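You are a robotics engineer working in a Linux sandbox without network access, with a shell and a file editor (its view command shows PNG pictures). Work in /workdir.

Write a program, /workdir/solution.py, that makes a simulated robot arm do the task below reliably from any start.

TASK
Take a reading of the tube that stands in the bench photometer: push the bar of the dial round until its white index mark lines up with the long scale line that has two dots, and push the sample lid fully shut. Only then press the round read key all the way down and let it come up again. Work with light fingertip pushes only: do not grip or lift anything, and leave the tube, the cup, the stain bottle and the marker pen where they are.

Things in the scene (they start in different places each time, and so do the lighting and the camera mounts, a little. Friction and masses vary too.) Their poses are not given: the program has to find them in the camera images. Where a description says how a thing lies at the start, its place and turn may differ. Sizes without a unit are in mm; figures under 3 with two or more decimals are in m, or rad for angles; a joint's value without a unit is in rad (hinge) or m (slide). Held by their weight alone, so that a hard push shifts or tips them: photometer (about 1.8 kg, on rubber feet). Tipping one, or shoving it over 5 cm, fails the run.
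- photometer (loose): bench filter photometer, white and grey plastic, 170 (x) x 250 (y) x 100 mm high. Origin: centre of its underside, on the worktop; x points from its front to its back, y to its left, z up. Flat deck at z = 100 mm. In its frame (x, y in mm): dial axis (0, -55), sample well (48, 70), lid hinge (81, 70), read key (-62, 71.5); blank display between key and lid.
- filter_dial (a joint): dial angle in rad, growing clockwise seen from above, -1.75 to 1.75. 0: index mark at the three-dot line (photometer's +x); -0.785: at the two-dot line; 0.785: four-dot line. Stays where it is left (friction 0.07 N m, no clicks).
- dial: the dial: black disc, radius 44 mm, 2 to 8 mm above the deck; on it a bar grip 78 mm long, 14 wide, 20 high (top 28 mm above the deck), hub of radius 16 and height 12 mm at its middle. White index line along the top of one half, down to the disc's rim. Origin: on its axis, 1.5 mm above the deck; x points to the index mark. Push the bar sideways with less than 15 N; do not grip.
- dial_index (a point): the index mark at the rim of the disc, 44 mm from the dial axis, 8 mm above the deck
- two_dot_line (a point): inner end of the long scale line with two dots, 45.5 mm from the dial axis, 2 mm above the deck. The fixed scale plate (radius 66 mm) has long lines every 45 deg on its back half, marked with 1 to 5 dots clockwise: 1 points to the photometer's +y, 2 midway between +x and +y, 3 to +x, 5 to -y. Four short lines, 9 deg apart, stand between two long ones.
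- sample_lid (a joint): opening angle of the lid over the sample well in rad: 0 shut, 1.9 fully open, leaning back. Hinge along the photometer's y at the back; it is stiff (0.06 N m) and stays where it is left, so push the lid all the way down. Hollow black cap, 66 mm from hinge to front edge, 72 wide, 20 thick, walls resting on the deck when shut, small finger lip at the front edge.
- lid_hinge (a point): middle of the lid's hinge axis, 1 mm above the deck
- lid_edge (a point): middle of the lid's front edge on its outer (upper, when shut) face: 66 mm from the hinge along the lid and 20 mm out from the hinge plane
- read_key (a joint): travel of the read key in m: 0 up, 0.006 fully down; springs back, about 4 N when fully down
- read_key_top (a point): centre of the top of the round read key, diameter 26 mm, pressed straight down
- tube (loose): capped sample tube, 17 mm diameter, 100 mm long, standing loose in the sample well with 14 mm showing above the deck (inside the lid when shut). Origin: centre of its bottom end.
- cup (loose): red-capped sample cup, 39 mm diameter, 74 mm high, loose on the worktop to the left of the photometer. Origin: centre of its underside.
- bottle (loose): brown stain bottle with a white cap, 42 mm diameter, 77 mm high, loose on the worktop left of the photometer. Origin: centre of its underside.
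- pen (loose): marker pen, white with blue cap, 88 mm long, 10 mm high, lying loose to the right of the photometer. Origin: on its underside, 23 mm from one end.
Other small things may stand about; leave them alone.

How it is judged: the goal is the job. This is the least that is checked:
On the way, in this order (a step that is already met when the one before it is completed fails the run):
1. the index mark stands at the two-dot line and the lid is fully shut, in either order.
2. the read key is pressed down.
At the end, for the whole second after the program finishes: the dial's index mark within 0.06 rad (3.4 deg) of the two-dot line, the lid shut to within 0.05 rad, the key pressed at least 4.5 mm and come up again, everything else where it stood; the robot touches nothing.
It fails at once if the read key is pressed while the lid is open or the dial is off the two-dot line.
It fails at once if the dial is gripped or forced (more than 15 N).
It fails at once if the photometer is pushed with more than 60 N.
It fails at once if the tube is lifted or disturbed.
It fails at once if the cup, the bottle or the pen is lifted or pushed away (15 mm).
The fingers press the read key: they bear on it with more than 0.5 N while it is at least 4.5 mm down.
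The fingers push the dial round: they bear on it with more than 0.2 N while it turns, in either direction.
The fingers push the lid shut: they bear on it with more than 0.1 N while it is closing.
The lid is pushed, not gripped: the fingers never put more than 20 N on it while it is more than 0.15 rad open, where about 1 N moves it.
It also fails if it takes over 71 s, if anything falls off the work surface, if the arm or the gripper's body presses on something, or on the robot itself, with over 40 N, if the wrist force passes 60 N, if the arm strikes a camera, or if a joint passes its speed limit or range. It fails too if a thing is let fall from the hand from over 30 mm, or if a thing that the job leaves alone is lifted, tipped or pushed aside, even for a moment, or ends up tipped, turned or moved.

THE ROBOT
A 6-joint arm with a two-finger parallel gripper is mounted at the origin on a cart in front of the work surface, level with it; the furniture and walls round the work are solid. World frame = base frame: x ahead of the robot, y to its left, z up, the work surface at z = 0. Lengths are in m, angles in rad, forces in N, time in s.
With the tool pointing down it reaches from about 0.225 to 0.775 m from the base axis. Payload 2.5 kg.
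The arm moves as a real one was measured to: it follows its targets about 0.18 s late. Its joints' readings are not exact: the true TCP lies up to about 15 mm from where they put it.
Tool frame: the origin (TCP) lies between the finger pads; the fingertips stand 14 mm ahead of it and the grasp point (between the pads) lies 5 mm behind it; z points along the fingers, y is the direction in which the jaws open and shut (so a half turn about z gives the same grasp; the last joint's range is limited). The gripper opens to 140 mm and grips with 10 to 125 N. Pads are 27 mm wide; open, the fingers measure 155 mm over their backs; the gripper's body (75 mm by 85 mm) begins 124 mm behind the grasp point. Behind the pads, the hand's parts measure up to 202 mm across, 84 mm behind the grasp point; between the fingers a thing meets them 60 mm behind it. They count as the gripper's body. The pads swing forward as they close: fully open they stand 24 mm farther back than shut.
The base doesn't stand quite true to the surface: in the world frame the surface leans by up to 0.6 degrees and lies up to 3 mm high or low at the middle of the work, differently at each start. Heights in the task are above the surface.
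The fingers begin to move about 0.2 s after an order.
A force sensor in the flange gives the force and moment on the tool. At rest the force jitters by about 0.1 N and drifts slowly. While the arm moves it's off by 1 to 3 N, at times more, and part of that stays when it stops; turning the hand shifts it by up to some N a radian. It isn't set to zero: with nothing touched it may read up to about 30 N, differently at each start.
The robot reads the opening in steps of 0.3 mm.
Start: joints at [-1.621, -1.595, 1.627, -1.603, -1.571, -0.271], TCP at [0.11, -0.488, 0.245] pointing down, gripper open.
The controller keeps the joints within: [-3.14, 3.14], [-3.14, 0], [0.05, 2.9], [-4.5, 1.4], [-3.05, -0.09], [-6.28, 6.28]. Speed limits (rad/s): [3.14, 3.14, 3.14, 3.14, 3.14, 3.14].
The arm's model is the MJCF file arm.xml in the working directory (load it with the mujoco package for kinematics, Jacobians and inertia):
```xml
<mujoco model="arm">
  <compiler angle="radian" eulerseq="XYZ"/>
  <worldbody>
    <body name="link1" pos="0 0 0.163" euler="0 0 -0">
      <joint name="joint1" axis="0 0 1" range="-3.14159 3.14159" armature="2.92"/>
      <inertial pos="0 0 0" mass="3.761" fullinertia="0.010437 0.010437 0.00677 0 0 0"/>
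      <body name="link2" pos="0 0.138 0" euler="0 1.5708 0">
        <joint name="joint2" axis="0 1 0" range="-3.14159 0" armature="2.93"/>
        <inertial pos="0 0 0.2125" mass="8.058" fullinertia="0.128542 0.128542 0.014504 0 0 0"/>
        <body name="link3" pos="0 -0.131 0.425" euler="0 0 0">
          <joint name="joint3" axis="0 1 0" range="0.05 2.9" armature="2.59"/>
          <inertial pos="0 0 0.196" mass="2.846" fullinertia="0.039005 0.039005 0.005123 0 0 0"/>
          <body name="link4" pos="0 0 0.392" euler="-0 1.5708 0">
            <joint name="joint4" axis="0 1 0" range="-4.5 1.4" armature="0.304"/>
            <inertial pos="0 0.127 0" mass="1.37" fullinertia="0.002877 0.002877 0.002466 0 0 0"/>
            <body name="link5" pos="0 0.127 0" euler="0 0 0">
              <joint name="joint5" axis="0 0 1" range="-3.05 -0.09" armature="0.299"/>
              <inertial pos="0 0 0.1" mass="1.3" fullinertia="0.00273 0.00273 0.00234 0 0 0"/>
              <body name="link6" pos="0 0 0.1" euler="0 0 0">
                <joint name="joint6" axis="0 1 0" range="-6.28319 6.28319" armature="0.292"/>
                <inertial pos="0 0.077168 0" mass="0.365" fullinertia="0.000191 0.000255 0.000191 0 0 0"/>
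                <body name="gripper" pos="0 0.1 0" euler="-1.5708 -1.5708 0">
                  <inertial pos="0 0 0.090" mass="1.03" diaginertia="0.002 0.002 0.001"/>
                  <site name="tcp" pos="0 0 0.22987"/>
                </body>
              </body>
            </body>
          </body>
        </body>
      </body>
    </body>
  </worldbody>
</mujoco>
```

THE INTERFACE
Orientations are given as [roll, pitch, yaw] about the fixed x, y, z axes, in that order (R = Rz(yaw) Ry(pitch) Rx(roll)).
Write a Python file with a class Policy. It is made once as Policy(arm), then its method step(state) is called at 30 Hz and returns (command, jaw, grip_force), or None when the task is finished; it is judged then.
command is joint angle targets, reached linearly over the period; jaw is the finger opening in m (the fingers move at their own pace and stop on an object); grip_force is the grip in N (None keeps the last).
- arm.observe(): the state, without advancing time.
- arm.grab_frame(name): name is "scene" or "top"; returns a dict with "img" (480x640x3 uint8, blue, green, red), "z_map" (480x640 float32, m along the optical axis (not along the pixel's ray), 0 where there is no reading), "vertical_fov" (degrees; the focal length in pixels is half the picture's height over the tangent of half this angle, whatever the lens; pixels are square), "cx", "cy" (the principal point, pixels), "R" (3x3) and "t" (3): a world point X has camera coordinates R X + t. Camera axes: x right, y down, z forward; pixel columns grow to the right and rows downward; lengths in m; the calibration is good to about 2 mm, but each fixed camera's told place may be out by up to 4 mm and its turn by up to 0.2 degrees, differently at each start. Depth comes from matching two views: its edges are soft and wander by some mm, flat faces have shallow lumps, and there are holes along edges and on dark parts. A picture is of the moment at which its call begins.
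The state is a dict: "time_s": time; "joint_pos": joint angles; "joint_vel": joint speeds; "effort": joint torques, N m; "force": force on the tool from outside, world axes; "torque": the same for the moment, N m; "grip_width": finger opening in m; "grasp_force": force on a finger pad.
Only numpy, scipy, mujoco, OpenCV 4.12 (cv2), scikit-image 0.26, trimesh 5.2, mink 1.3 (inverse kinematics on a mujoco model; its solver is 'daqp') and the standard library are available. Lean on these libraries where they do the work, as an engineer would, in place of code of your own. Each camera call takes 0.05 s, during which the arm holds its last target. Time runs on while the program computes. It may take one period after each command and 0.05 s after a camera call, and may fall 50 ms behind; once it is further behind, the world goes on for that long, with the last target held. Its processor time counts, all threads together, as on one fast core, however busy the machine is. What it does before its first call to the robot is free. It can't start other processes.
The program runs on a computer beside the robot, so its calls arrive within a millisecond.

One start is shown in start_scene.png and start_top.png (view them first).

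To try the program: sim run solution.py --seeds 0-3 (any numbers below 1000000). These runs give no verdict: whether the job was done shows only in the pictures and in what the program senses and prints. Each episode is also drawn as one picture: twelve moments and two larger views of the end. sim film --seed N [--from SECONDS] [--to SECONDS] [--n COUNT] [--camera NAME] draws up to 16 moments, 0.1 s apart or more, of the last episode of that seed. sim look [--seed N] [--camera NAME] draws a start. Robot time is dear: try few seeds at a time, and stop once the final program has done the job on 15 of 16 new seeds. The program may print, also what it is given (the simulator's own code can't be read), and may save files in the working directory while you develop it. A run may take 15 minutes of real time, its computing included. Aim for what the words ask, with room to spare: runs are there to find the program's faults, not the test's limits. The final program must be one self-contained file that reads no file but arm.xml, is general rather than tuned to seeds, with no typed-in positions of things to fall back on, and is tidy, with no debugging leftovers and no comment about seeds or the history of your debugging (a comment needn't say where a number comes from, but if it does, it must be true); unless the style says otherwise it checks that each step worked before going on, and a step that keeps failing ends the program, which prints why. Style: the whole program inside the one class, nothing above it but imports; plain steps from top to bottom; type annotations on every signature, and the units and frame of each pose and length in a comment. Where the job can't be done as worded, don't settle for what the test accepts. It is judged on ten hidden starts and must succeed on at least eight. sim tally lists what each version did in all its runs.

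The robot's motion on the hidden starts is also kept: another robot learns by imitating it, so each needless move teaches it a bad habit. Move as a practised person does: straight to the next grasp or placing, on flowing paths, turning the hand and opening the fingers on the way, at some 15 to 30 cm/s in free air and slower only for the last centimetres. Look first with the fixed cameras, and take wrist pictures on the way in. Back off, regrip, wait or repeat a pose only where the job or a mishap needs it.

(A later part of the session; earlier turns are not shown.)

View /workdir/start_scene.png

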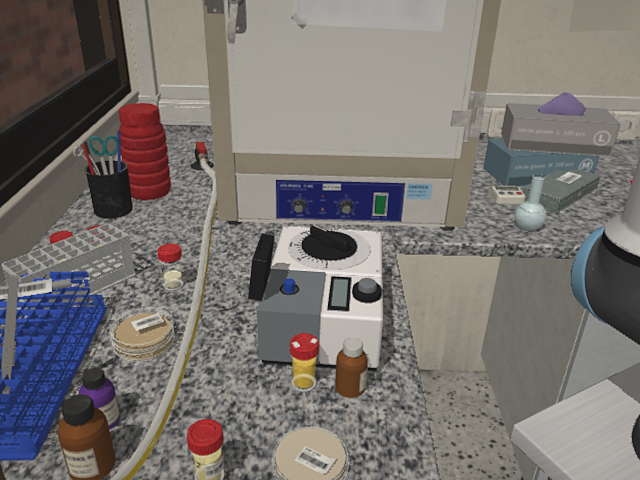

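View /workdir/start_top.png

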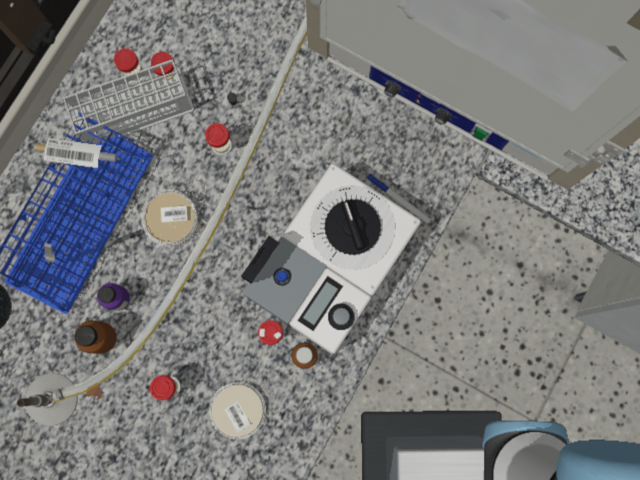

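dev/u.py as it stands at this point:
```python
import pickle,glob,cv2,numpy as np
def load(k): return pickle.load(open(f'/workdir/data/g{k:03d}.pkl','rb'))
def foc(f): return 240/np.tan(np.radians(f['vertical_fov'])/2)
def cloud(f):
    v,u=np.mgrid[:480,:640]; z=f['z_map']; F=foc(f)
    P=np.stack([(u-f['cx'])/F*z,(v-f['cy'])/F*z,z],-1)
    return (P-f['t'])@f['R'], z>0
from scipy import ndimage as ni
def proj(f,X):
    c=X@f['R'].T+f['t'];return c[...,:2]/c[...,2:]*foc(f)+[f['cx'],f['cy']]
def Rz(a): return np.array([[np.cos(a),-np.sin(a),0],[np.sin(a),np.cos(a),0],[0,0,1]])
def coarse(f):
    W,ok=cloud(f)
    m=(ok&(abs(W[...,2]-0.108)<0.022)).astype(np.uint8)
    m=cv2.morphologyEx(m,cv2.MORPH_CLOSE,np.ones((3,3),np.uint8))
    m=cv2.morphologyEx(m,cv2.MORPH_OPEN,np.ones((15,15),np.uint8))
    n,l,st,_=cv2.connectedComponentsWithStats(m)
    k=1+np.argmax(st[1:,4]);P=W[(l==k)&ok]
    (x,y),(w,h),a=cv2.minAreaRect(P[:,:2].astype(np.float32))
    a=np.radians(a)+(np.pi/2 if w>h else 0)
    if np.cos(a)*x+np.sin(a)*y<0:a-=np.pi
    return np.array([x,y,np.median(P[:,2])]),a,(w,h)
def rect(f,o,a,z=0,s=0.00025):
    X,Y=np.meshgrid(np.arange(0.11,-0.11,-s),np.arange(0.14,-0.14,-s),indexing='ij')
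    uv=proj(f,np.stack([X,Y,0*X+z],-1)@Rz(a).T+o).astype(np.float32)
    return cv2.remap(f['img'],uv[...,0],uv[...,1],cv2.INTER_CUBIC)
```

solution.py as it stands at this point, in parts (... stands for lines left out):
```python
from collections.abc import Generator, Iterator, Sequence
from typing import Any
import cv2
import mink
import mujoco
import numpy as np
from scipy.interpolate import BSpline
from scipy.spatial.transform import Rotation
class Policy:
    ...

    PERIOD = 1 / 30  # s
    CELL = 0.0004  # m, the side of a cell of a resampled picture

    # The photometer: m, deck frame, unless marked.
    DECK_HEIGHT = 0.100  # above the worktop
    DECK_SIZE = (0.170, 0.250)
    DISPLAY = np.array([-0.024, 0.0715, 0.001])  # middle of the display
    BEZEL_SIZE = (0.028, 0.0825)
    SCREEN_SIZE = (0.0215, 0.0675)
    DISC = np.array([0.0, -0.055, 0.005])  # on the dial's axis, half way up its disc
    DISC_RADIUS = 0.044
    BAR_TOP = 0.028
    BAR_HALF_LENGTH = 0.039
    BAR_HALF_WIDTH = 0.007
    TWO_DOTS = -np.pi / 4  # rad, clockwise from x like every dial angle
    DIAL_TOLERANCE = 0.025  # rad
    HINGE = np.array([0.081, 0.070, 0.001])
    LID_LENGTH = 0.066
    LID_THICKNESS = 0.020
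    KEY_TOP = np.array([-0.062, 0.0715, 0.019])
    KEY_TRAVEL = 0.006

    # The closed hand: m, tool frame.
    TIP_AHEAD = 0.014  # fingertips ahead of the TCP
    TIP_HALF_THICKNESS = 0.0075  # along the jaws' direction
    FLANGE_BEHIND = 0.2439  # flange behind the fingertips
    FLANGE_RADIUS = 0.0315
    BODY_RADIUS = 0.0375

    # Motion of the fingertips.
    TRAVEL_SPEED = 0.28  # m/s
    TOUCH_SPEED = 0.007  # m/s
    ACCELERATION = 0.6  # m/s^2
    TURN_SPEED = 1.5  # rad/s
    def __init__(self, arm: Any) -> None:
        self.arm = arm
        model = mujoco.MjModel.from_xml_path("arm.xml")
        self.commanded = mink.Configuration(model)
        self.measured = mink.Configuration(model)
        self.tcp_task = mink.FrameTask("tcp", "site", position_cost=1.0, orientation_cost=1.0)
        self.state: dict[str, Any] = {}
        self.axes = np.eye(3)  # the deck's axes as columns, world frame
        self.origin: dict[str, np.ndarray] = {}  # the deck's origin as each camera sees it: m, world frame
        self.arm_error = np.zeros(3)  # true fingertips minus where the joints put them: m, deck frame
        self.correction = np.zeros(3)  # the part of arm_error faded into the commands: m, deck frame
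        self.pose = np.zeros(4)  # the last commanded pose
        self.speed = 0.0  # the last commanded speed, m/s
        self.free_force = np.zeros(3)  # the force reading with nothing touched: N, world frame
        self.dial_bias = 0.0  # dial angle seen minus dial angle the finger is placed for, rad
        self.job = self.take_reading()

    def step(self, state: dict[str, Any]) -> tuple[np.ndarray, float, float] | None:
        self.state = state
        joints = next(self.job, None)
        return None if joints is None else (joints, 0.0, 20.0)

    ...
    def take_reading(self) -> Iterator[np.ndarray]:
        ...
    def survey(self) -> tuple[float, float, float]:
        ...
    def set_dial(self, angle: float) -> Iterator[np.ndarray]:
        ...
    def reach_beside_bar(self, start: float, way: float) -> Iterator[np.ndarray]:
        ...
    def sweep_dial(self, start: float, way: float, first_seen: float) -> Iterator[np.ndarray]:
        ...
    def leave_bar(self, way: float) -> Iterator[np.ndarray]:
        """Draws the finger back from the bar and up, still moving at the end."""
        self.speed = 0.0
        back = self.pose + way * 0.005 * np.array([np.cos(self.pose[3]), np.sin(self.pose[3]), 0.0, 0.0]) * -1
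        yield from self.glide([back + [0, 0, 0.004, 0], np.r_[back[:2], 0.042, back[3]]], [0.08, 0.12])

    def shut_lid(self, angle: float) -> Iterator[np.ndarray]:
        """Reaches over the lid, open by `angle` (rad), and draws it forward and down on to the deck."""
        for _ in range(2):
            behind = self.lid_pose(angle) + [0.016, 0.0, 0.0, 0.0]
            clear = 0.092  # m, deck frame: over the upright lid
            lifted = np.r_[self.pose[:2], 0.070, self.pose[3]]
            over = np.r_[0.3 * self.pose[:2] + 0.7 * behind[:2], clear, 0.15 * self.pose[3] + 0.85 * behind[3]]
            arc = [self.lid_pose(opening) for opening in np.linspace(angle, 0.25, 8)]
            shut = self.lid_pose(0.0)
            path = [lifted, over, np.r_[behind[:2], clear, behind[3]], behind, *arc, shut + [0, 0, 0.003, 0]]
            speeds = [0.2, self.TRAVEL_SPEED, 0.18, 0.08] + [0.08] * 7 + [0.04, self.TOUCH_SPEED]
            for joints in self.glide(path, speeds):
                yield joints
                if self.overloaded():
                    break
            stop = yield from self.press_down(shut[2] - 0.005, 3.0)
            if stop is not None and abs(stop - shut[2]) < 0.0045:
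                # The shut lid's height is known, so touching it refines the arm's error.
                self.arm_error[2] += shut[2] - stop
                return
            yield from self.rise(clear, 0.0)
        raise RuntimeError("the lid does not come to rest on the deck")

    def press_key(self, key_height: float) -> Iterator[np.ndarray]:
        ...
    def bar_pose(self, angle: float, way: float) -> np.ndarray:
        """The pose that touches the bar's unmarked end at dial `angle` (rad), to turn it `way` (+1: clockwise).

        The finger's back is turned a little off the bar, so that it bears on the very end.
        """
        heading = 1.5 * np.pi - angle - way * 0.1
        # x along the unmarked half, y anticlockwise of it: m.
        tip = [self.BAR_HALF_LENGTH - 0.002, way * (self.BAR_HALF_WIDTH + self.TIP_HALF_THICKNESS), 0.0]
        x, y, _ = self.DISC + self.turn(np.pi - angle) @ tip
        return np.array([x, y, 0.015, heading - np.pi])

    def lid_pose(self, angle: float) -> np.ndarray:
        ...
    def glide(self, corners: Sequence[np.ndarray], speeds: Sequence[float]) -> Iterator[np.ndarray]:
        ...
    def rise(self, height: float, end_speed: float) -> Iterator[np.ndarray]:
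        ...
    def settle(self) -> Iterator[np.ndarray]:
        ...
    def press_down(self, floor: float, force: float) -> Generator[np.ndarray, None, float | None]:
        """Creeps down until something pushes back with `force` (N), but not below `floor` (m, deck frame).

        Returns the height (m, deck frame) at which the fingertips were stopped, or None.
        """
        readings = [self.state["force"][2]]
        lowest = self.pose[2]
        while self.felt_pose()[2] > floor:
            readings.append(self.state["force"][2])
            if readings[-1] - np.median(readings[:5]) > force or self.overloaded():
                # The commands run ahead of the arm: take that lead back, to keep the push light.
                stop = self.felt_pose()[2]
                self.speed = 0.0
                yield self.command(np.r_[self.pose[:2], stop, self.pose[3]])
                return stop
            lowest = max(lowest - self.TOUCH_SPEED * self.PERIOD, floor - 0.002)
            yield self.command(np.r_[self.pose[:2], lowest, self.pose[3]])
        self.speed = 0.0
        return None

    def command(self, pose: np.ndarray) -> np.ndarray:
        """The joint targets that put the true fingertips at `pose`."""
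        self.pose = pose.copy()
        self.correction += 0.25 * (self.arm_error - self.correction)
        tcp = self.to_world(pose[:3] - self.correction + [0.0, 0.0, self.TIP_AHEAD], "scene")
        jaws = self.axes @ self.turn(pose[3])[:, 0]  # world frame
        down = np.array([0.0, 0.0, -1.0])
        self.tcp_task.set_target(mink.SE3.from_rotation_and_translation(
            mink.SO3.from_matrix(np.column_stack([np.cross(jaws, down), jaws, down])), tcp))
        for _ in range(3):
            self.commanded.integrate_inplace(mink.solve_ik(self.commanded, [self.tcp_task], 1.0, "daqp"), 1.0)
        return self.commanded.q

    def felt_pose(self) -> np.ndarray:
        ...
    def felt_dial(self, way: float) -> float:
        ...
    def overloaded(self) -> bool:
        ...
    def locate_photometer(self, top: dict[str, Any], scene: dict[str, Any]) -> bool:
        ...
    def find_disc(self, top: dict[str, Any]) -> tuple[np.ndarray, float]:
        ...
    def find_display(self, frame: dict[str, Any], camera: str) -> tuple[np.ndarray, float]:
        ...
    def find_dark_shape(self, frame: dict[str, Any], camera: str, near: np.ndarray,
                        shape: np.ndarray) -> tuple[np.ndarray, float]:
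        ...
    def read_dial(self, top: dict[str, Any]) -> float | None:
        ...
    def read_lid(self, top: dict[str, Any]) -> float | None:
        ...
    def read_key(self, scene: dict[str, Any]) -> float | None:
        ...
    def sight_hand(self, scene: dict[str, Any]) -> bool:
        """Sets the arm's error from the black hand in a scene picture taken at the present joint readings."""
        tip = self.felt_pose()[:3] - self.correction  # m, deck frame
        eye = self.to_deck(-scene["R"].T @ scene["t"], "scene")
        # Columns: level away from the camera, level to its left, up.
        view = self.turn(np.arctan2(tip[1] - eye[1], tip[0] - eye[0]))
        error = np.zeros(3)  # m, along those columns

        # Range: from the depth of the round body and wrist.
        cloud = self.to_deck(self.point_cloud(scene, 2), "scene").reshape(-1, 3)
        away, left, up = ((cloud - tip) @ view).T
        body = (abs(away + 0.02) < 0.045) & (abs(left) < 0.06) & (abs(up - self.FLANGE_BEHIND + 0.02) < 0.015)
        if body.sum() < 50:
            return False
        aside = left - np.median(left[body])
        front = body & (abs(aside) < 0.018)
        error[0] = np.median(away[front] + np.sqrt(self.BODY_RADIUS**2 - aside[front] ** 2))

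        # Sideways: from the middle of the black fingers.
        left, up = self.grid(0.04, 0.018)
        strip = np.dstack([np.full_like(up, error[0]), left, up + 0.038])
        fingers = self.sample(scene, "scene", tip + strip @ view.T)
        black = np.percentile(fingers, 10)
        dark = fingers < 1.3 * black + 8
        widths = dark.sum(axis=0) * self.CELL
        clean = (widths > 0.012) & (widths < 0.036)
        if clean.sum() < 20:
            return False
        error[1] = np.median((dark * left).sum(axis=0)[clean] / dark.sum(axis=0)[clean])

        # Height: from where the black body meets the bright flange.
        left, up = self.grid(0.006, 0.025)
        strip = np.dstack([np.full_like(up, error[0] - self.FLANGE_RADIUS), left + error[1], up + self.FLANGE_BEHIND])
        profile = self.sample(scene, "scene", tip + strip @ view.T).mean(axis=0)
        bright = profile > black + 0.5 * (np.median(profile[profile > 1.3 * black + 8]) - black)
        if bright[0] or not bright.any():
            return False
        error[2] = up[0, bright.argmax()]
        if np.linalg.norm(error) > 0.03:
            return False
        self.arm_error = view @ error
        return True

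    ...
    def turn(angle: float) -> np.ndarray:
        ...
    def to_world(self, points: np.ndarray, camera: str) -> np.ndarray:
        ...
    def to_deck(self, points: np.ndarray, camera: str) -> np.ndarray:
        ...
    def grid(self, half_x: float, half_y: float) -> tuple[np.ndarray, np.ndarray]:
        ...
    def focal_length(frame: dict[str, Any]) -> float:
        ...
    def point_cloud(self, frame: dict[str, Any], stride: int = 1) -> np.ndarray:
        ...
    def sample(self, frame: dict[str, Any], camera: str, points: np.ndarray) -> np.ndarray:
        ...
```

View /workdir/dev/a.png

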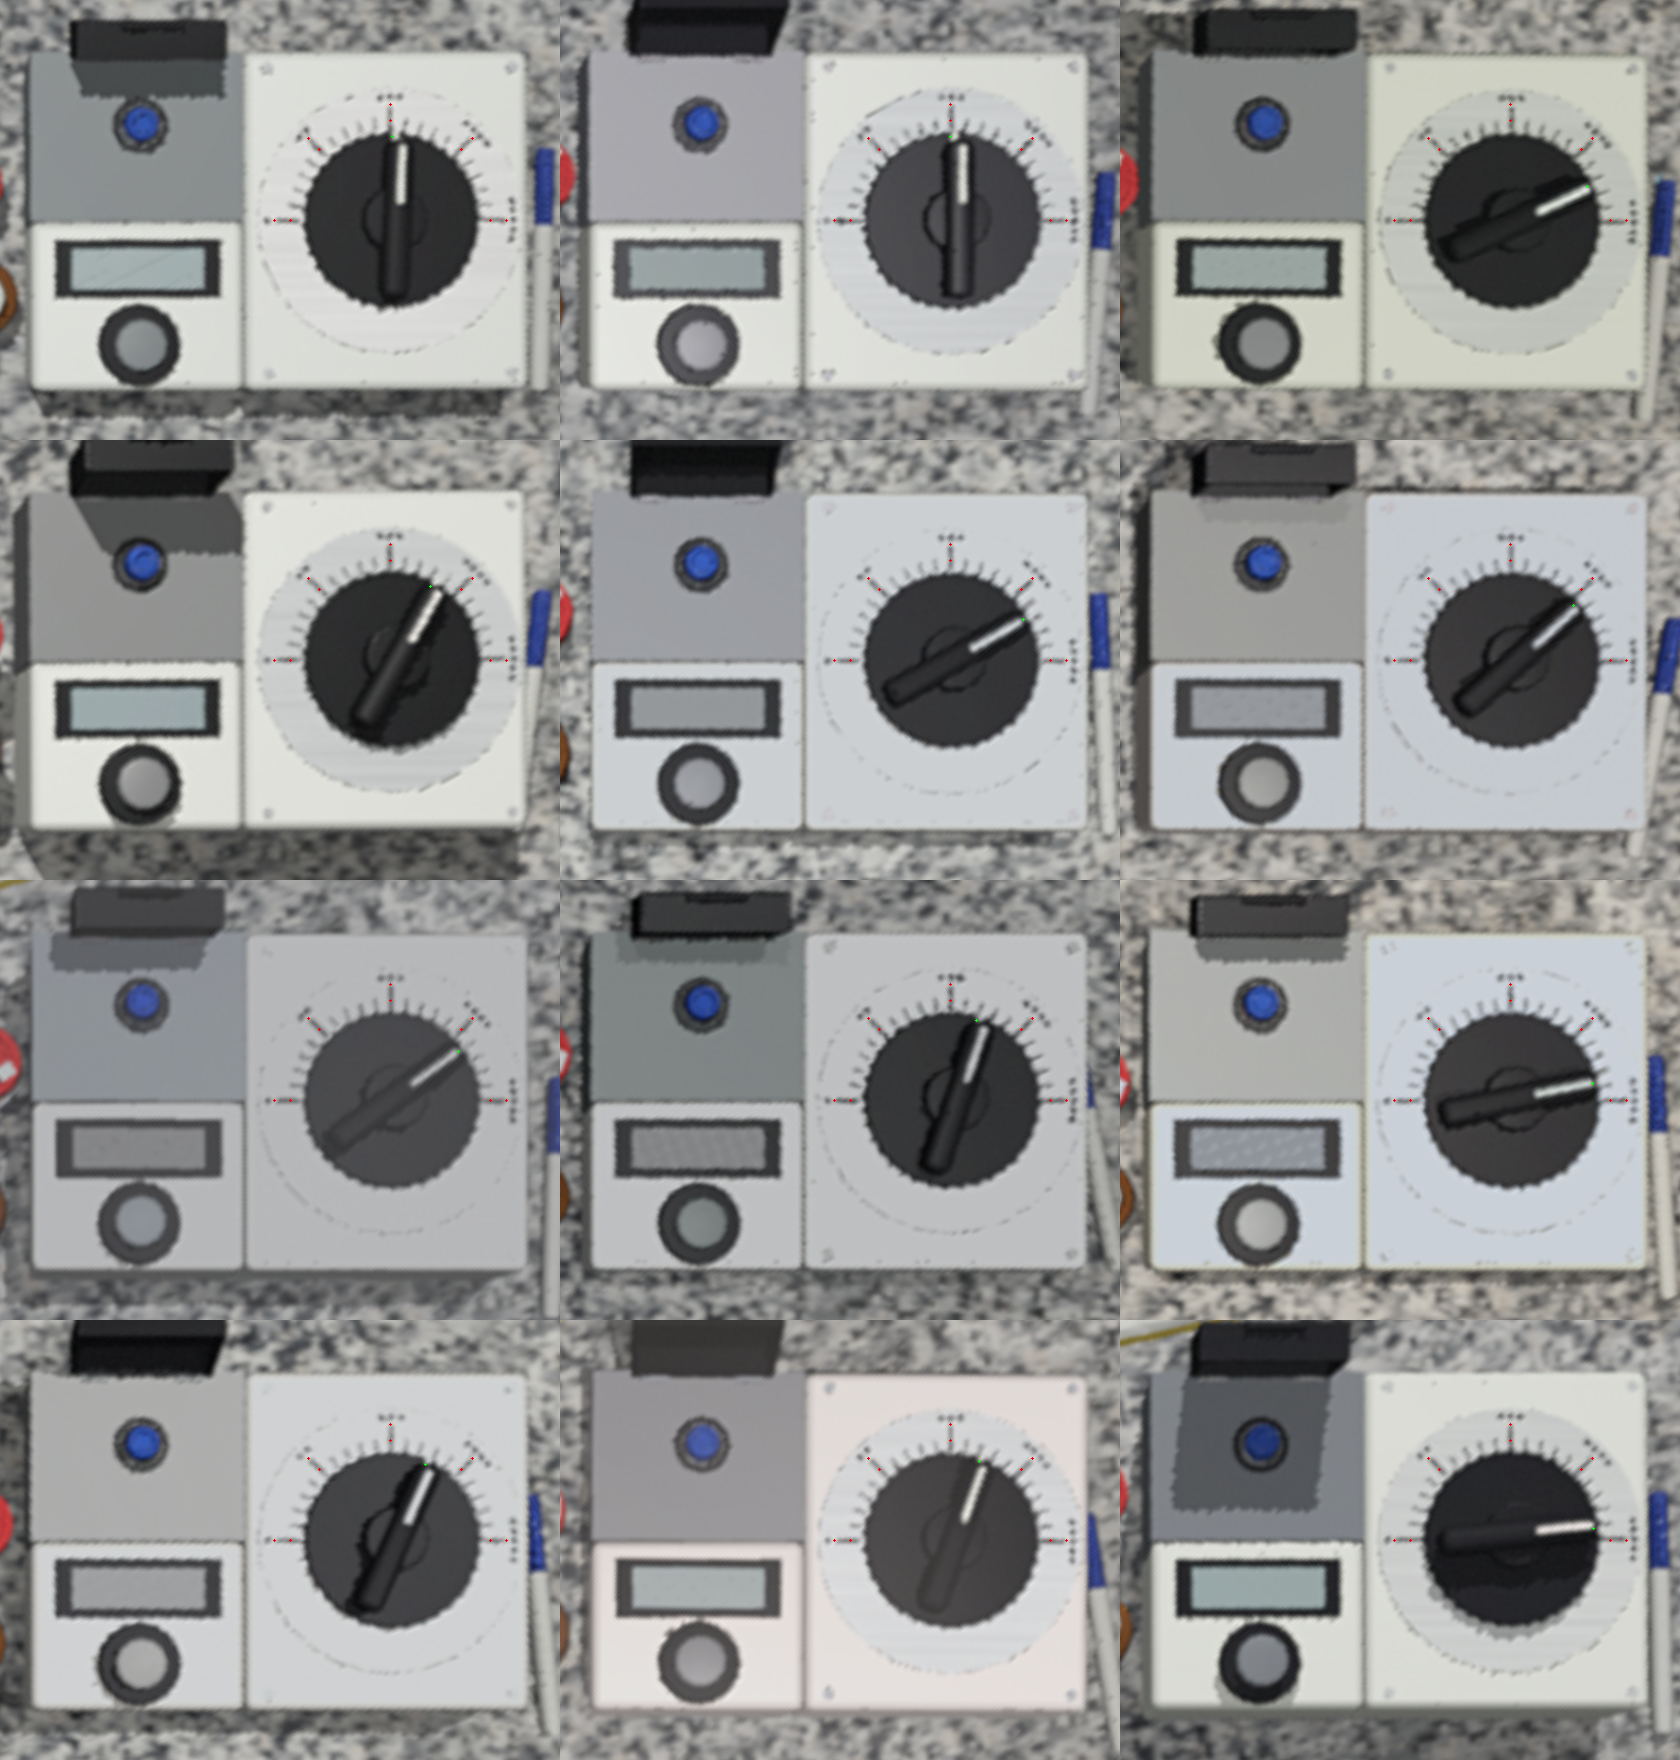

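```bash
cd /workdir; python - <<'E'
s=open('solution.py').read()
s=s.replace("""        down = np.array([0.0, 0.0, -1.0])
""","""        # Headings half a turn apart are alike: stay with the one the hand has.
        jaws *= np.sign(jaws @ self.commanded.get_transform_frame_to_world("tcp", "site").rotation().as_matrix()[:, 1])
        down = np.array([0.0, 0.0, -1.0])
""")
s=s.replace("back = self.pose + way * 0.005 * np.array([np.cos(self.pose[3]), np.sin(self.pose[3]), 0.0, 0.0]) * -1","back = self.pose - way * 0.005 * np.array([np.cos(self.pose[3]), np.sin(self.pose[3]), 0.0, 0.0])")
s=s.replace("heading = 1.5 * np.pi - angle - way * 0.1","heading = np.pi / 2 - angle - way * 0.1").replace("heading - np.pi])","heading])")
s=s.replace("[-0.024, 0.0715, 0.001]","[-0.024, 0.072, 0.001]").replace("0.0715, 0.019]","0.0715, 0.020]")
open('solution.py','w').write(s)
E
cat > dev/tail.py <<'E'

import pickle, time, os
Base=Policy
class Spy:
    def __init__(s,arm,pol): s.a=arm;s.p=pol;s.fr=[]
    def observe(s): return s.a.observe()
    def grab_frame(s,n):
        f=s.a.grab_frame(n);s.fr.append((n,s.p.state,f));return f
class Policy(Base):
    def __init__(s,arm):
        super().__init__(Spy(arm,s));s.log=[];s.ev=[]
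    def say(s,*a): s.ev.append('%.2f '%s.state['time_s']+' '.join(str(np.round(x,4)) if not isinstance(x,(str,type(None))) else str(x) for x in a))
    def read_dial(s,f):
        a=super().read_dial(f);s.say('dial err',None if a is None else a+np.pi/4,'felt',s.felt_dial(-1)+np.pi/4 if s.pose.any() else None,'bias',s.dial_bias);return a
    def read_lid(s,f):
        a=super().read_lid(f);s.say('lid',a);return a
    def read_key(s,f):
        a=super().read_key(f);s.say('key',a);return a
    def sight_hand(s,f):
        a=super().sight_hand(f);s.say('hand',a,s.arm_error*1e3,'at',s.felt_pose());return a
    def press_down(s,*a):
        s.say('creep');r=yield from super().press_down(*a);s.say('stop',r);return r
    def step(s,st):
        r=super().step(st)
        if r is None:
            s.arm.grab_frame('top');s.arm.grab_frame('scene')
            name='%08d'%int(abs(s.free_force[0])*1e6)
            print(name,' | '.join(s.ev))
            pickle.dump(dict(log=s.log,fr=s.arm.fr,axes=s.axes,origin=s.origin,ev=s.ev,err=s.arm_error),open(f'/workdir/data/r{name}.pkl','wb'))
        else: s.log.append(np.r_[st['time_s'],s.pose,s.felt_pose(),(st['force']-s.free_force)@s.axes,st['joint_vel']])
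        return r
E
cat > dev/go.sh <<'E'
cd /workdir; cat solution.py dev/tail.py $2 > dev/wrapped.py; sim run dev/wrapped.py --seeds $1
E
bash dev/go.sh 3
```

```text
seed 3: stopped at 3.38 s: the program stopped with an error, or used up its computing time (3.38 s, 0.26 s of it while the program computed)
  peaks (forces smoothed over 0.04 s; joint_speed as a share of its limit): {'wrist_N': 0.9, 'joint_speed': 0.25}
  printed:
    Traceback (most recent call last):
      File "/workdir/dev/wrapped.py", line 540, in step
        r=super().step(st)
      File "/workdir/dev/wrapped.py", line 77, in step
        joints = next(self.job, None)
      File "/workdir/dev/wrapped.py", line 86, in take_reading
        yield from self.set_dial(dial_angle)
      File "/workdir/dev/wrapped.py", line 118, in set_dial
        yield from self.reach_beside_bar(start, way)
      File "/workdir/dev/wrapped.py", line 153, in reach_beside_bar
        sighted = self.sight_hand(self.arm.grab_frame("scene"))
      File "/workdir/dev/wrapped.py", line 536, in sight_hand
        a=super().sight_hand(f);s.say('hand',a,s.arm_error*1e3,'at',s.felt_pose());return a
                                ~~~~~^^^^^^^^^^^^^^^^^^^^^^^^^^^^^^^^^^^^^^^^^^^^^
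      File "/workdir/dev/wrapped.py", line 528, in say
        def say(s,*a): s.ev.append('%.2f '%s.state['time_s']+' '.join(str(np.round(x,4)) if not isinstance(x,(str,type(None))) else str(x) for x in a))
                                                             ~~~~~~~~^^^^^^^^^^^^^^^^^^^^^^^^^^^^^^^^^^^^^^^^^^^^^^^^^^^^^^^^^^^^^^^^^^^^^^^^^^^^^^^^^
      File "/workdir/dev/wrapped.py", line 528, in <genexpr>
        def say(s,*a): s.ev.append('%.2f '%s.state['time_s']+' '.join(str(np.round(x,4)) if not isinstance(x,(str,type(None))) else str(x) for x in a))
                                                                          ~~~~~~~~^^^^^
    numpy._core._exceptions._UFuncOutputCastingError: Cannot cast ufunc 'multiply' output from dtype('float64') to dtype('bool') with casting rule 'same_kind'
seed 3 drawn, picture: /workdir/pics/film_14_3.png
1 run
```

```bash
cd /workdir; sed -i 's/(str,type(None))/(str,bool,np.bool_,type(None))/' dev/tail.py; bash dev/go.sh 3
cat > dev/pl.py <<'E'
import pickle,sys,numpy as np,glob,os
np.set_printoptions(linewidth=200,suppress=True,precision=1)
f=sys.argv[1] if len(sys.argv)>1 and sys.argv[1]!='-' else max(glob.glob('/workdir/data/r*.pkl'),key=os.path.getmtime)
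L=np.array(pickle.load(open(f,'rb'))['log'])
v=np.r_[0,np.linalg.norm(np.diff(L[:,5:8],axis=0),axis=1)/np.diff(L[:,0])]
for r,s in list(zip(L,v))[::3]:
    if r[0]>2.8:print('%.2f'%r[0],r[1:4]*1e3,'%.2f'%r[4],r[5:8]*1e3,'F',r[9:12],'v%.0f'%(s*1e3))
E
python dev/pl.py
```

```text
seed 3: ran (14.66 s, 0.26 s of it while the program computed)
  peaks (forces smoothed over 0.04 s; joint_speed as a share of its limit): {'wrist_N': 12.75, 'joint_speed': 0.45}
  printed:
    Reading taken.
    06668205 0.00 dial err 0.7861 felt None bias 0.0 | 0.00 lid 1.8329 | 0.00 key 0.021 | 3.12 hand True [ 0.7464 -1.6456 -4.4   ] at [-0.1281 -0.0285  0.0624  1.1429] | 4.96 dial err 0.4831 felt 0.3989 bias 0.0 | 5.47 dial err 0.0878 felt 0.0296 bias 0.0842 | 5.86 dial err 0.001 felt -0.0531 bias 0.0583 | 6.28 dial err -0.0076 felt -0.0582 bias 0.0541 | 9.66 creep | 9.79 stop 0.0252 | 11.12 creep | 12.16 stop 0.0146 | 13.06 key 0.0194
seed 3 drawn, picture: /workdir/pics/film_15_3.png
1 run
2.86 [-141.1  -27.2   63.4] 1.10 [-191.6  -26.    68.8] F [-2.1  0.3 -0.4] v248
2.96 [-118.1  -28.2   61.1] 1.17 [-167.3  -27.    66.3] F [-2.2  0.4 -1.1] v243
3.06 [-95.9 -29.1  59. ] 1.24 [-143.6  -27.9   64. ] F [-3.5  1.5 -0.6] v237
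3.26 [-75.1 -30.   57.4] 1.30 [-101.6  -30.    57.9] F [-0.4  0.5 -0.5] v199
3.36 [-57.3 -30.7  55.6] 1.35 [-89.5 -30.6  55.7] F [-4.   0.6 -1.3] v129
3.46 [-43.  -31.3  52.3] 1.39 [-74.5 -31.1  55.3] F [-2.6  1.9 -0.6] v157
3.56 [-33.4 -31.7  46.2] 1.42 [-59.  -31.5  54.2] F [-2.   2.1  0.5] v153
3.66 [-32.2 -31.8  37.6] 1.42 [-45.6 -31.8  51.1] F [-1.7  0.7  0.5] v128
3.76 [-32.2 -31.8  30.7] 1.42 [-37.4 -31.9  45.2] F [-1.3  1.1  0.3] v92
3.86 [-32.2 -31.8  25.3] 1.42 [-34.1 -31.8  38. ] F [-1.6  2.  -0.6] v74
3.96 [-32.2 -31.8  21.2] 1.42 [-32.9 -31.8  31.6] F [-2.   0.8  0.1] v62
4.06 [-32.2 -31.8  18. ] 1.42 [-32.5 -31.8  26.2] F [-2.6  0.5  0.3] v50
4.16 [-32.2 -31.8  15.5] 1.42 [-32.3 -31.8  21.9] F [-2.   0.6 -0.3] v40
4.26 [-33.1 -33.1  15. ] 1.46 [-32.3 -31.8  18.6] F [-1.9  0.8 -0.2] v32
4.36 [-35.  -36.3  15. ] 1.55 [-32.5 -32.1  16.4] F [-2.7  0.7 -0.3] v18
4.46 [-37.2 -41.1  15. ] 1.69 [-33.5 -33.7  15.5] F [-2.2  2.1  0.3] v25
4.56 [-38.9 -46.7  15. ] 1.83 [-35.1 -36.8  15.2] F [-1.6  1.9 -0.8] v41
4.66 [-39.6 -51.9  15. ] 1.97 [-37.  -41.3  15.1] F [-1.8  1.1  0. ] v52
4.76 [-39.7 -56.2  15. ] 2.08 [-38.5 -46.1  15. ] F [-3.4  4.3  0.4] v49
4.86 [-39.5 -59.8  15. ] 2.16 [-39.5 -51.1  15. ] F [-5.4  3.6  1.1] v49
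4.96 [-39.  -62.7  15. ] 2.24 [-39.9 -55.4  14.9] F [-6.7  3.   1.1] v41
5.11 [-38.1 -66.2  15. ] 2.33 [-39.7 -60.2  14.9] F [-7.7  1.2  0.9] v25
5.21 [-37.2 -69.   15. ] 2.40 [-39.3 -63.   14.9] F [-8.1  1.9  0.4] v30
5.31 [-36.4 -70.9  15. ] 2.46 [-38.6 -66.   14.9] F [-7.5  0.1  0.2] v31
5.41 [-35.9 -72.   15. ] 2.49 [-37.8 -68.6  14.9] F [-7.   0.5  0.8] v25
5.56 [-35.6 -72.8  15. ] 2.51 [-36.8 -71.2  14.9] F [-6.6 -0.5 -0. ] v16
5.66 [-35.4 -73.   15. ] 2.51 [-36.5 -72.   14.9] F [-7.   0.   0.6] v9
5.76 [-35.4 -73.   15. ] 2.51 [-36.2 -72.7  15. ] F [-6.3 -0.4  0.8] v6
5.86 [-35.6 -72.9  15.2] 2.51 [-36. -73.  15.] F [-6.7 -0.4  0.3] v2
6.01 [-37.6 -71.4  19.5] 2.51 [-36.  -73.1  15. ] F [-5.9  0.1 -0.6] v2
6.11 [-39.1 -70.4  29.4] 2.51 [-36.4 -72.3  16.3] F [-2.5 -0.  -0.6] v26
6.21 [-39.5 -70.1  40.4] 2.51 [-37.7 -71.3  21.3] F [-3.5 -0.1 -0.6] v67
6.36 [-37.7 -68.7  51. ] 2.52 [-38.9 -70.6  34.1] F [-1.9  0.3 -0.6] v88
6.46 [-26.9 -60.3  63.6] 2.57 [-38.8 -69.8  41.3] F [-3.4 -0.9 -1.4] v80
6.56 [-11.4 -48.3  71.8] 2.63 [-34.8 -66.7  51.5] F [-3.6 -0.5 -0.6] v133
6.66 [  5.7 -35.   77.2] 2.71 [-24.8 -59.2  61.9] F [-1.7  0.4 -1. ] v176
6.76 [ 23.9 -20.8  81. ] 2.78 [-10.8 -48.4  70. ] F [-1.3 -0.9 -0. ] v203
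6.86 [43.2 -5.9 84.3] 2.86 [  5.6 -35.8  75.9] F [-2.1  0.1 -1.3] v221
6.96 [63.1  9.6 87.3] 2.94 [ 23.5 -21.9  80.2] F [-1.8 -0.2 -0.3] v236
7.06 [83.3 25.3 89.9] 3.01 [42.5 -7.2 83.8] F [-2.6 -1.5  0.1] v246
7.16 [103.2  40.7  91.7] 3.07 [62.2  8.  87. ] F [-3.4 -0.8 -1.2] v253
7.26 [121.4  54.9  91.4] 3.11 [82.1 23.5 89.5] F [-2.7 -0.8 -1.1] v253
7.36 [135.6  65.9  84.5] 3.13 [101.5  38.6  91. ] F [-2.8 -0.5 -0.3] v242
7.46 [140.8  69.9  71. ] 3.14 [119.1  52.1  89.5] F [-2.1  0.1  0.6] v211
7.56 [140.6  70.   58.6] 3.14 [131.6  62.2  82.2] F [-1.9 -1.1 -0.1] v161
7.66 [138.6  70.   48.8] 3.14 [137.5  67.2  71.1] F [-2.9 -0.1 -0.4] v127
7.76 [132.8  70.   43.6] 3.14 [139.   69.   59.9] F [-2.5 -0.1 -0.3] v109
7.86 [124.9  70.   44.5] 3.14 [137.   69.7  50.8] F [-2.8 -0.4 -0.6] v86
7.96 [117.3  70.   47.2] 3.14 [131.7  70.   46.3] F [-2.2 -0.5 -0.4] v67
8.06 [110.   70.   50.3] 3.14 [125.   70.   45.9] F [ 1.3 -1.3  2. ] v68
8.16 [102.4  70.   52.7] 3.14 [118.2  69.9  48. ] F [-0.2 -0.3  1.1] v76
8.26 [94.5 70.  54.2] 3.14 [110.7  69.9  50.4] F [-0.3  1.3  1.4] v79
8.36 [86.5 70.  54.5] 3.14 [103.3  69.9  52.8] F [ 0.7 -0.5  2.9] v79
8.46 [78.6 70.  53.6] 3.14 [95.5 69.9 54.1] F [-0.1  0.1  3.7] v80
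8.56 [70.9 70.  51.5] 3.14 [87.5 69.9 54.4] F [-0.2 -0.8  2.1] v81
8.66 [63.5 70.  48.3] 3.14 [79.5 69.9 53.4] F [-0.2 -0.1  0.9] v81
8.76 [56.8 70.  44.1] 3.14 [71.8 69.9 51.3] F [-0.4 -0.4 -0.2] v80
8.86 [51.1 70.  39.2] 3.14 [64.5 69.9 48.2] F [-1.  -0.8 -0.4] v79
8.96 [47.1 70.  34.9] 3.14 [57.9 69.9 44.2] F [-0.6 -1.7  0.1] v77
9.06 [44.3 70.  31.6] 3.14 [52.3 69.9 39.7] F [-0.7 -0.6 -0. ] v67
9.16 [42.4 70.  29.1] 3.14 [48.2 69.9 35.7] F [-1.4 -1.   0.5] v54
9.26 [41.  70.  27.3] 3.14 [45.2 69.9 32.3] F [-1.6 -0.3  0.6] v41
9.36 [40. 70. 26.] 3.14 [43.  70.  29.8] F [-1.8 -0.4  0.7] v30
9.46 [39.2 70.  25. ] 3.14 [41.5 69.9 27.9] F [-2.  -0.4  0.6] v21
9.56 [38.7 70.  24.3] 3.14 [40.4 70.  26.4] F [-2.1 -1.2  1.2] v17
9.66 [38.5 70.  23.8] 3.14 [39.7 69.9 25.4] F [-0.2  0.2  5.3] v7
9.76 [38.5 70.  25.2] 3.14 [39.6 69.9 25.2] F [ 0.4  1.6 10.7] v2
9.86 [38.3 70.  28.2] 3.14 [39.5 69.9 22.8] F [0.9 1.8 8.6] v15
9.96 [34.5 70.1 36.3] 3.14 [38.5 70.1 23.1] F [-2.6 -0.7 -1.3] v19
10.06 [22.1 70.2 43.8] 3.14 [37.2 70.1 28. ] F [-1.2 -0.1 -1.3] v65
10.16 [ 6.5 70.5 47.1] 3.14 [31.7 70.  35.4] F [-1.5 -0.7 -1.2] v107
10.26 [-9.5 70.7 48. ] 3.14 [20.7 70.1 41.8] F [-2.5 -1.6  0.6] v136
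10.36 [-25.5  71.   47.8] 3.14 [ 6.6 70.2 45.6] F [-2.8 -0.4 -0.4] v150
10.46 [-41.1  71.2  47. ] 3.14 [-8.7 70.4 47.3] F [-3.4  0.5 -0.3] v156
10.56 [-55.7  71.4  44.7] 3.14 [-24.4  70.6  47.6] F [-1.3 -0.1 -0.1] v156
10.66 [-62.   71.5  36.6] 3.14 [-39.8  70.8  46.7] F [-2.6 -0.2 -0.8] v151
10.76 [-62.   71.5  29.6] 3.14 [-52.3  71.   43.2] F [-2.8 -0.5 -1. ] v116
10.86 [-62.   71.5  25.2] 3.14 [-58.5  71.2  36.8] F [-2.  -0.8 -0.4] v80
10.96 [-62.   71.5  22.4] 3.14 [-60.8  71.4  30.8] F [-2.6 -0.2 -0.2] v58
11.06 [-62.   71.5  20.4] 3.14 [-61.6  71.5  26.3] F [-2.4 -0.   0.2] v41
11.16 [-62.   71.5  19.5] 3.14 [-61.8  71.5  23.2] F [-2.3 -0.6 -0.6] v26
11.26 [-62.   71.5  18.8] 3.14 [-62.   71.5  21.1] F [-2.5 -0.7 -0.4] v17
11.36 [-62.   71.5  18.1] 3.14 [-62.   71.5  19.9] F [-2.6 -0.1  1.2] v10
11.46 [-62.   71.5  17.4] 3.14 [-61.9  71.5  19.1] F [-2.9 -0.1  1.3] v8
11.56 [-62.   71.5  16.7] 3.14 [-61.9  71.5  18.3] F [-2.7 -0.   1.5] v7
11.66 [-62.   71.5  16. ] 3.14 [-61.9  71.4  17.6] F [-2.6 -0.1  2.4] v7
11.76 [-62.   71.5  15.3] 3.14 [-61.9  71.4  17. ] F [-2.7  0.1  2.3] v7
11.86 [-62.   71.5  14.6] 3.14 [-61.9  71.4  16.3] F [-2.7 -0.1  2.4] v7
11.96 [-62.   71.5  13.9] 3.14 [-61.9  71.4  15.6] F [-2.3  0.2  2.8] v7
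12.06 [-62.   71.5  13.2] 3.14 [-61.9  71.4  14.9] F [-2.8  0.1  3.7] v7
12.16 [-62.   71.5  14.9] 3.14 [-61.8  71.3  14.4] F [-4.6  2.3 11.3] v4
12.26 [-62.   71.5  19.9] 3.14 [-61.8  71.4  14.6] F [-3.7  1.3  7.6] v5
12.36 [-62.   71.5  30.9] 3.14 [-61.9  71.5  16.3] F [-2.2 -0.7  1.9] v28
12.46 [-62.   71.5  45. ] 3.14 [-62.   71.5  21.9] F [-2.7 -0.7 -2. ] v72
12.56 [-62.   71.5  57.3] 3.14 [-62.   71.5  32. ] F [-1.9 -1.5 -0.8] v113
12.66 [-62.   71.5  66.8] 3.14 [-61.9  71.4  44.2] F [-2.7 -0.5 -0.3] v123
12.76 [-62.   71.5  72.6] 3.14 [-61.8  71.3  55.6] F [-2.7 -0.6 -0.8] v109
12.86 [-62.   71.5  74.6] 3.14 [-61.8  71.3  64.7] F [-2.5 -0.3 -0.9] v81
12.96 [-62.   71.5  75. ] 3.14 [-61.9  71.3  70.5] F [-2.1 -1.2 -0.5] v46
```

View /workdir/pics/film_15_3.png

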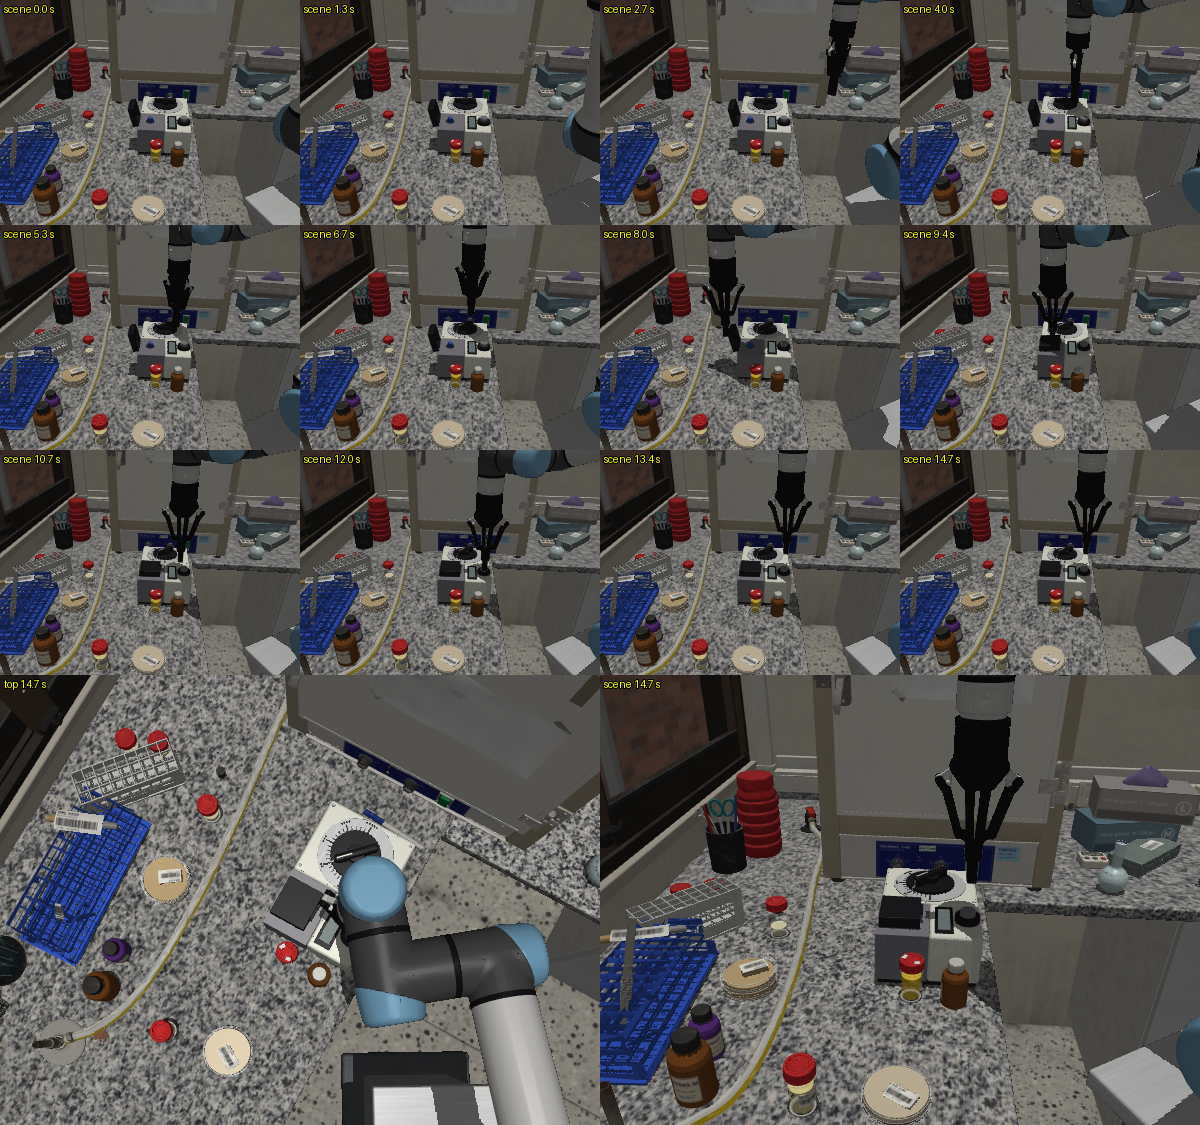

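```bash
cd /workdir; cat > dev/t2.py <<'E'
import sys,time;sys.path[:0]=['/workdir','/workdir/dev']
from u import *
from solution import Policy
from scipy.optimize import least_squares
for k in range(12):
    d=load(k);p=Policy(None);p.locate_photometer(d['top'],d['scene'])
    P=p.to_deck(p.point_cloud(d['scene']),'scene').reshape(-1,3);x,y,z=P.T
    m=(abs(z+.1)<.012)&(x>-.07)&(x<.3)&(y>-.15)&(y<.45)
    A=np.c_[x[m],y[m],np.ones(m.sum())][::5];r=least_squares(lambda c:A@c-z[m][::5],[0,0,-.1],loss='cauchy',f_scale=.001).x
    dk=(abs(x)<.075)&(abs(y)<.115)&(abs(z)<.008)&(np.hypot(x,y+.055)>.052)&(np.hypot(x+.062,y-.07)>.025)
    sd=(abs(x)<.07)&(abs(y-.125)<.012)&(z<-.01)&(z>-.04)
    print(k,'plane',(r[:2]*1e3).round(1),'z at 0,0 %.1f'%(r[2]*1e3+100),'at 0,50 %.1f'%(r[2]*1e3+100+r[1]*50),'wholedeck %.1f'%(np.median(z[dk])*1e3),'far %.1f'%(np.median(z[dk&(y<0)])*1e3),'side %.1f'%(np.median(y[sd])*1e3-125),'key %.1f'%(p.read_key(d['scene'])*1e3))
E
OMP_NUM_THREADS=1 python dev/t2.py
```

```text
0 plane [4.6 7.1] z at 0,0 -1.5 at 0,50 -1.1 wholedeck -0.4 far -0.8 side 0.2 key 18.7
1 plane [ 7.5 -8.7] z at 0,0 -0.1 at 0,50 -0.6 wholedeck 0.4 far 2.2 side 0.5 key 21.0
2 plane [0.8 5.7] z at 0,0 0.8 at 0,50 1.1 wholedeck 0.4 far 0.7 side 3.2 key 21.6
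3 plane [12.8  5.7] z at 0,0 -1.9 at 0,50 -1.6 wholedeck -0.5 far -1.1 side -1.3 key 17.5
4 plane [-4.3  5.8] z at 0,0 -2.0 at 0,50 -1.7 wholedeck -0.2 far -0.6 side 1.6 key 19.9
5 plane [7.3 5.6] z at 0,0 -0.4 at 0,50 -0.2 wholedeck -0.3 far -1.0 side 1.7 key 18.2
6 plane [-0.   8.3] z at 0,0 -0.8 at 0,50 -0.4 wholedeck -0.1 far -0.7 side 2.2 key 20.1
7 plane [15.   3.3] z at 0,0 -2.2 at 0,50 -2.0 wholedeck -0.2 far -0.2 side -0.3 key 19.8
8 plane [-0.2  1.7] z at 0,0 -0.7 at 0,50 -0.7 wholedeck 0.1 far 0.2 side 1.8 key 19.8
9 plane [-0.8  5.6] z at 0,0 -1.3 at 0,50 -1.0 wholedeck -0.3 far -0.2 side 1.3 key 21.6
10 plane [4.3 7.4] z at 0,0 -1.4 at 0,50 -1.0 wholedeck -0.5 far -1.0 side 0.4 key 19.6
11 plane [ 1.7 -3.4] z at 0,0 -1.1 at 0,50 -1.3 wholedeck -0.2 far -0.4 side -0.6 key 20.3
```

```bash
cd /workdir; python - <<'E'
s=open('solution.py').read()
s=s.replace("FLANGE_BEHIND = 0.2439  # flange behind the fingertips","FLANGE_BEHIND = 0.247  # the black body's upper edge behind the fingertips")
s=s.replace("""        error[2] = up[0, bright.argmax()]""","""        error[2] = up[0, bright.argmax()]""")
s=s.replace("""        readings = [self.state["force"][2]]
""","""        baseline = np.median(self.upward_forces[-15:])
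""").replace("""            readings.append(self.state["force"][2])
            if readings[-1] - np.median(readings[:5]) > force or""","""            if self.upward_forces[-1] - baseline > force or""")
s=s.replace("""        self.state = state
""","""        self.state = state
        self.upward_forces.append(state["force"][2])
""").replace("""        self.dial_bias = 0.0""","""        self.upward_forces: list[float] = []  # every reading so far: N along the world's z
        self.dial_bias = 0.0""")
s=s.replace("shut + [0, 0, 0.003, 0]]","shut + [0, 0, 0.0035, 0]]")
open('solution.py','w').write(s)
E
bash dev/go.sh 0-2; bash dev/go.sh 4-6
```

```text
seed 0: ran (6.41 s, 0.36 s of it while the program computed)
  peaks (forces smoothed over 0.04 s; joint_speed as a share of its limit): {'wrist_N': 1.45, 'joint_speed': 0.27}
  printed:
    Stopped: the dial stays +0.814 rad off the two-dot line.
    07533688 0.00 dial err 0.8138 felt None bias 0.0 | 0.00 lid 1.4645 | 0.00 key 0.0187 | 3.66 dial err 0.8139 felt 1.3164 bias 0.0 | 4.01 dial err 0.8136 felt 1.277 bias 0.0 | 4.33 dial err 0.8138 felt 1.2504 bias 0.0
seed 1: ran (19.8 s, 0.3 s of it while the program computed)
  peaks (forces smoothed over 0.04 s; joint_speed as a share of its limit): {'wrist_N': 12.98, 'joint_speed': 0.5}
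  printed:
    Reading taken.
    02225731 0.00 dial err 1.9393 felt None bias 0.0 | 0.00 lid 1.5641 | 0.00 key 0.0216 | 3.58 hand True [  0.0305   2.0185 -12.    ] at [-0.0876 -0.001   0.0621  0.1292] | 5.98 dial err 1.1675 felt 0.9808 bias 0.0 | 8.20 dial err 0.5624 felt 0.409 bias 0.0 | 9.82 dial err 0.4654 felt 0.378 bias 0.0 | 10.30 dial err 0.0934 felt 0.0395 bias 0.0874 | 10.68 dial err -0.0023 felt -0.0492 bias 0.0539 | 11.10 dial err -0.0042 felt -0.0539 bias 0.0469 | 14.12 creep | 15.18 stop 0.0186 | 16.55 creep | 17.45 stop 0.0155 | 18.35 key 0.019
seed 2: ran (20.09 s, 0.17 s of it while the program computed)
  peaks (forces smoothed over 0.04 s; joint_speed as a share of its limit): {'wrist_N': 11.21, 'joint_speed': 0.5}
  printed:
    Reading taken.
    00923495 0.00 dial err 1.2786 felt None bias 0.0 | 0.00 lid 1.6354 | 0.00 key 0.0175 | 3.41 hand True [  0.5697   5.9243 -12.    ] at [-0.1134 -0.0178  0.0622  0.7262] | 5.59 dial err 0.8206 felt 0.5334 bias 0.0 | 7.44 dial err 0.6215 felt 0.389 bias 0.0 | 8.12 dial err 0.2674 felt -0.018 bias 0.2325 | 9.74 dial err 0.2675 felt 0.1632 bias 0.2325 | 10.16 dial err 0.1125 felt -0.1157 bias 0.2325 | 10.64 dial err -0.005 felt -0.2237 bias 0.2282 | 11.06 dial err -0.0098 felt -0.2282 bias 0.2187 | 14.18 creep | 15.31 stop 0.0182 | 16.68 creep | 17.71 stop 0.0145 | 18.64 key 0.018
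seed 0 drawn, picture: /workdir/pics/film_18_0.png
seed 1 drawn, picture: /workdir/pics/film_18_1.png
seed 2 drawn, picture: /workdir/pics/film_18_2.png
3 run
seed 4: ran (21.48 s, 0.2 s of it while the program computed)
  peaks (forces smoothed over 0.04 s; joint_speed as a share of its limit): {'wrist_N': 14.11, 'joint_speed': 0.51}
  printed:
    Reading taken.
    16967640 0.00 dial err 1.8457 felt None bias 0.0 | 0.00 lid 1.8432 | 0.00 key 0.0199 | 3.37 hand True [-1.5245 -1.5337 -8.    ] at [-0.0849 -0.0399  0.0617  0.2484] | 6.02 dial err 0.6051 felt 0.3734 bias 0.0 | 6.63 dial err 0.2737 felt -0.1029 bias 0.2317 | 7.38 dial err 0.1284 felt -0.3717 bias 0.3766 | 8.03 dial err 0.0774 felt -0.4941 bias 0.5001 | 8.58 dial err 0.039 felt -0.5662 bias 0.5715 | 9.00 dial err 0.0309 felt -0.5997 bias 0.6052 | 9.42 dial err 0.0266 felt -0.6051 bias 0.6306 | 11.40 dial err 0.0268 felt -0.252 bias 0.6306 | 11.78 dial err 0.0267 felt -0.5053 bias 0.6306 | 12.27 dial err -0.0167 felt -0.6258 bias 0.6306 | 12.68 dial err -0.0218 felt -0.6306 bias 0.6091 | 16.07 creep | 16.87 stop 0.0204 | 18.23 creep | 19.13 stop 0.0155 | 20.03 key 0.0191
seed 5: ran (17.71 s, 0.19 s of it while the program computed)
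  peaks (forces smoothed over 0.04 s; joint_speed as a share of its limit): {'wrist_N': 12.08, 'joint_speed': 0.51}
  printed:
    Reading taken.
    03487412 0.00 dial err 1.6352 felt None bias 0.0 | 0.00 lid 1.5414 | 0.00 key 0.0182 | 3.33 hand True [ 2.3969 -0.1806 -8.4   ] at [-0.102  -0.0214  0.0623  0.4172] | 5.99 dial err 0.5733 felt 0.3869 bias 0.0 | 7.64 dial err 0.5032 felt 0.3856 bias 0.0 | 8.16 dial err 0.112 felt 0.0105 bias 0.1176 | 8.61 dial err -0.0051 felt -0.0969 bias 0.1015 | 9.03 dial err -0.011 felt -0.1014 bias 0.0919 | 12.01 creep | 12.84 stop 0.0202 | 14.21 creep | 15.28 stop 0.0143 | 16.21 key 0.0194
seed 6: ran (18.97 s, 0.2 s of it while the program computed)
  peaks (forces smoothed over 0.04 s; joint_speed as a share of its limit): {'wrist_N': 10.82, 'joint_speed': 0.51}
  printed:
    Reading taken.
    07566589 0.00 dial err 1.7346 felt None bias 0.0 | 0.00 lid 1.469 | 0.00 key 0.0201 | 3.46 hand True [ 0.8741 -0.4112 -6.4   ] at [-0.0892 -0.042   0.0616  0.3582] | 6.05 dial err 0.7222 felt 0.5821 bias 0.0 | 7.77 dial err 0.469 felt 0.3893 bias 0.0 | 8.22 dial err 0.3253 felt 0.2146 bias 0.0797 | 9.70 dial err 0.3252 felt 0.3046 bias 0.0797 | 10.08 dial err 0.1225 felt 0.0502 bias 0.0797 | 10.77 dial err 0.0016 felt -0.0718 bias 0.0723 | 13.68 creep | 14.35 stop 0.0214 | 15.72 creep | 16.62 stop 0.0154 | 17.52 key 0.021
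seed 4 drawn, picture: /workdir/pics/film_21_4.png
seed 5 drawn, picture: /workdir/pics/film_21_5.png
seed 6 drawn, picture: /workdir/pics/film_21_6.png
3 run
```

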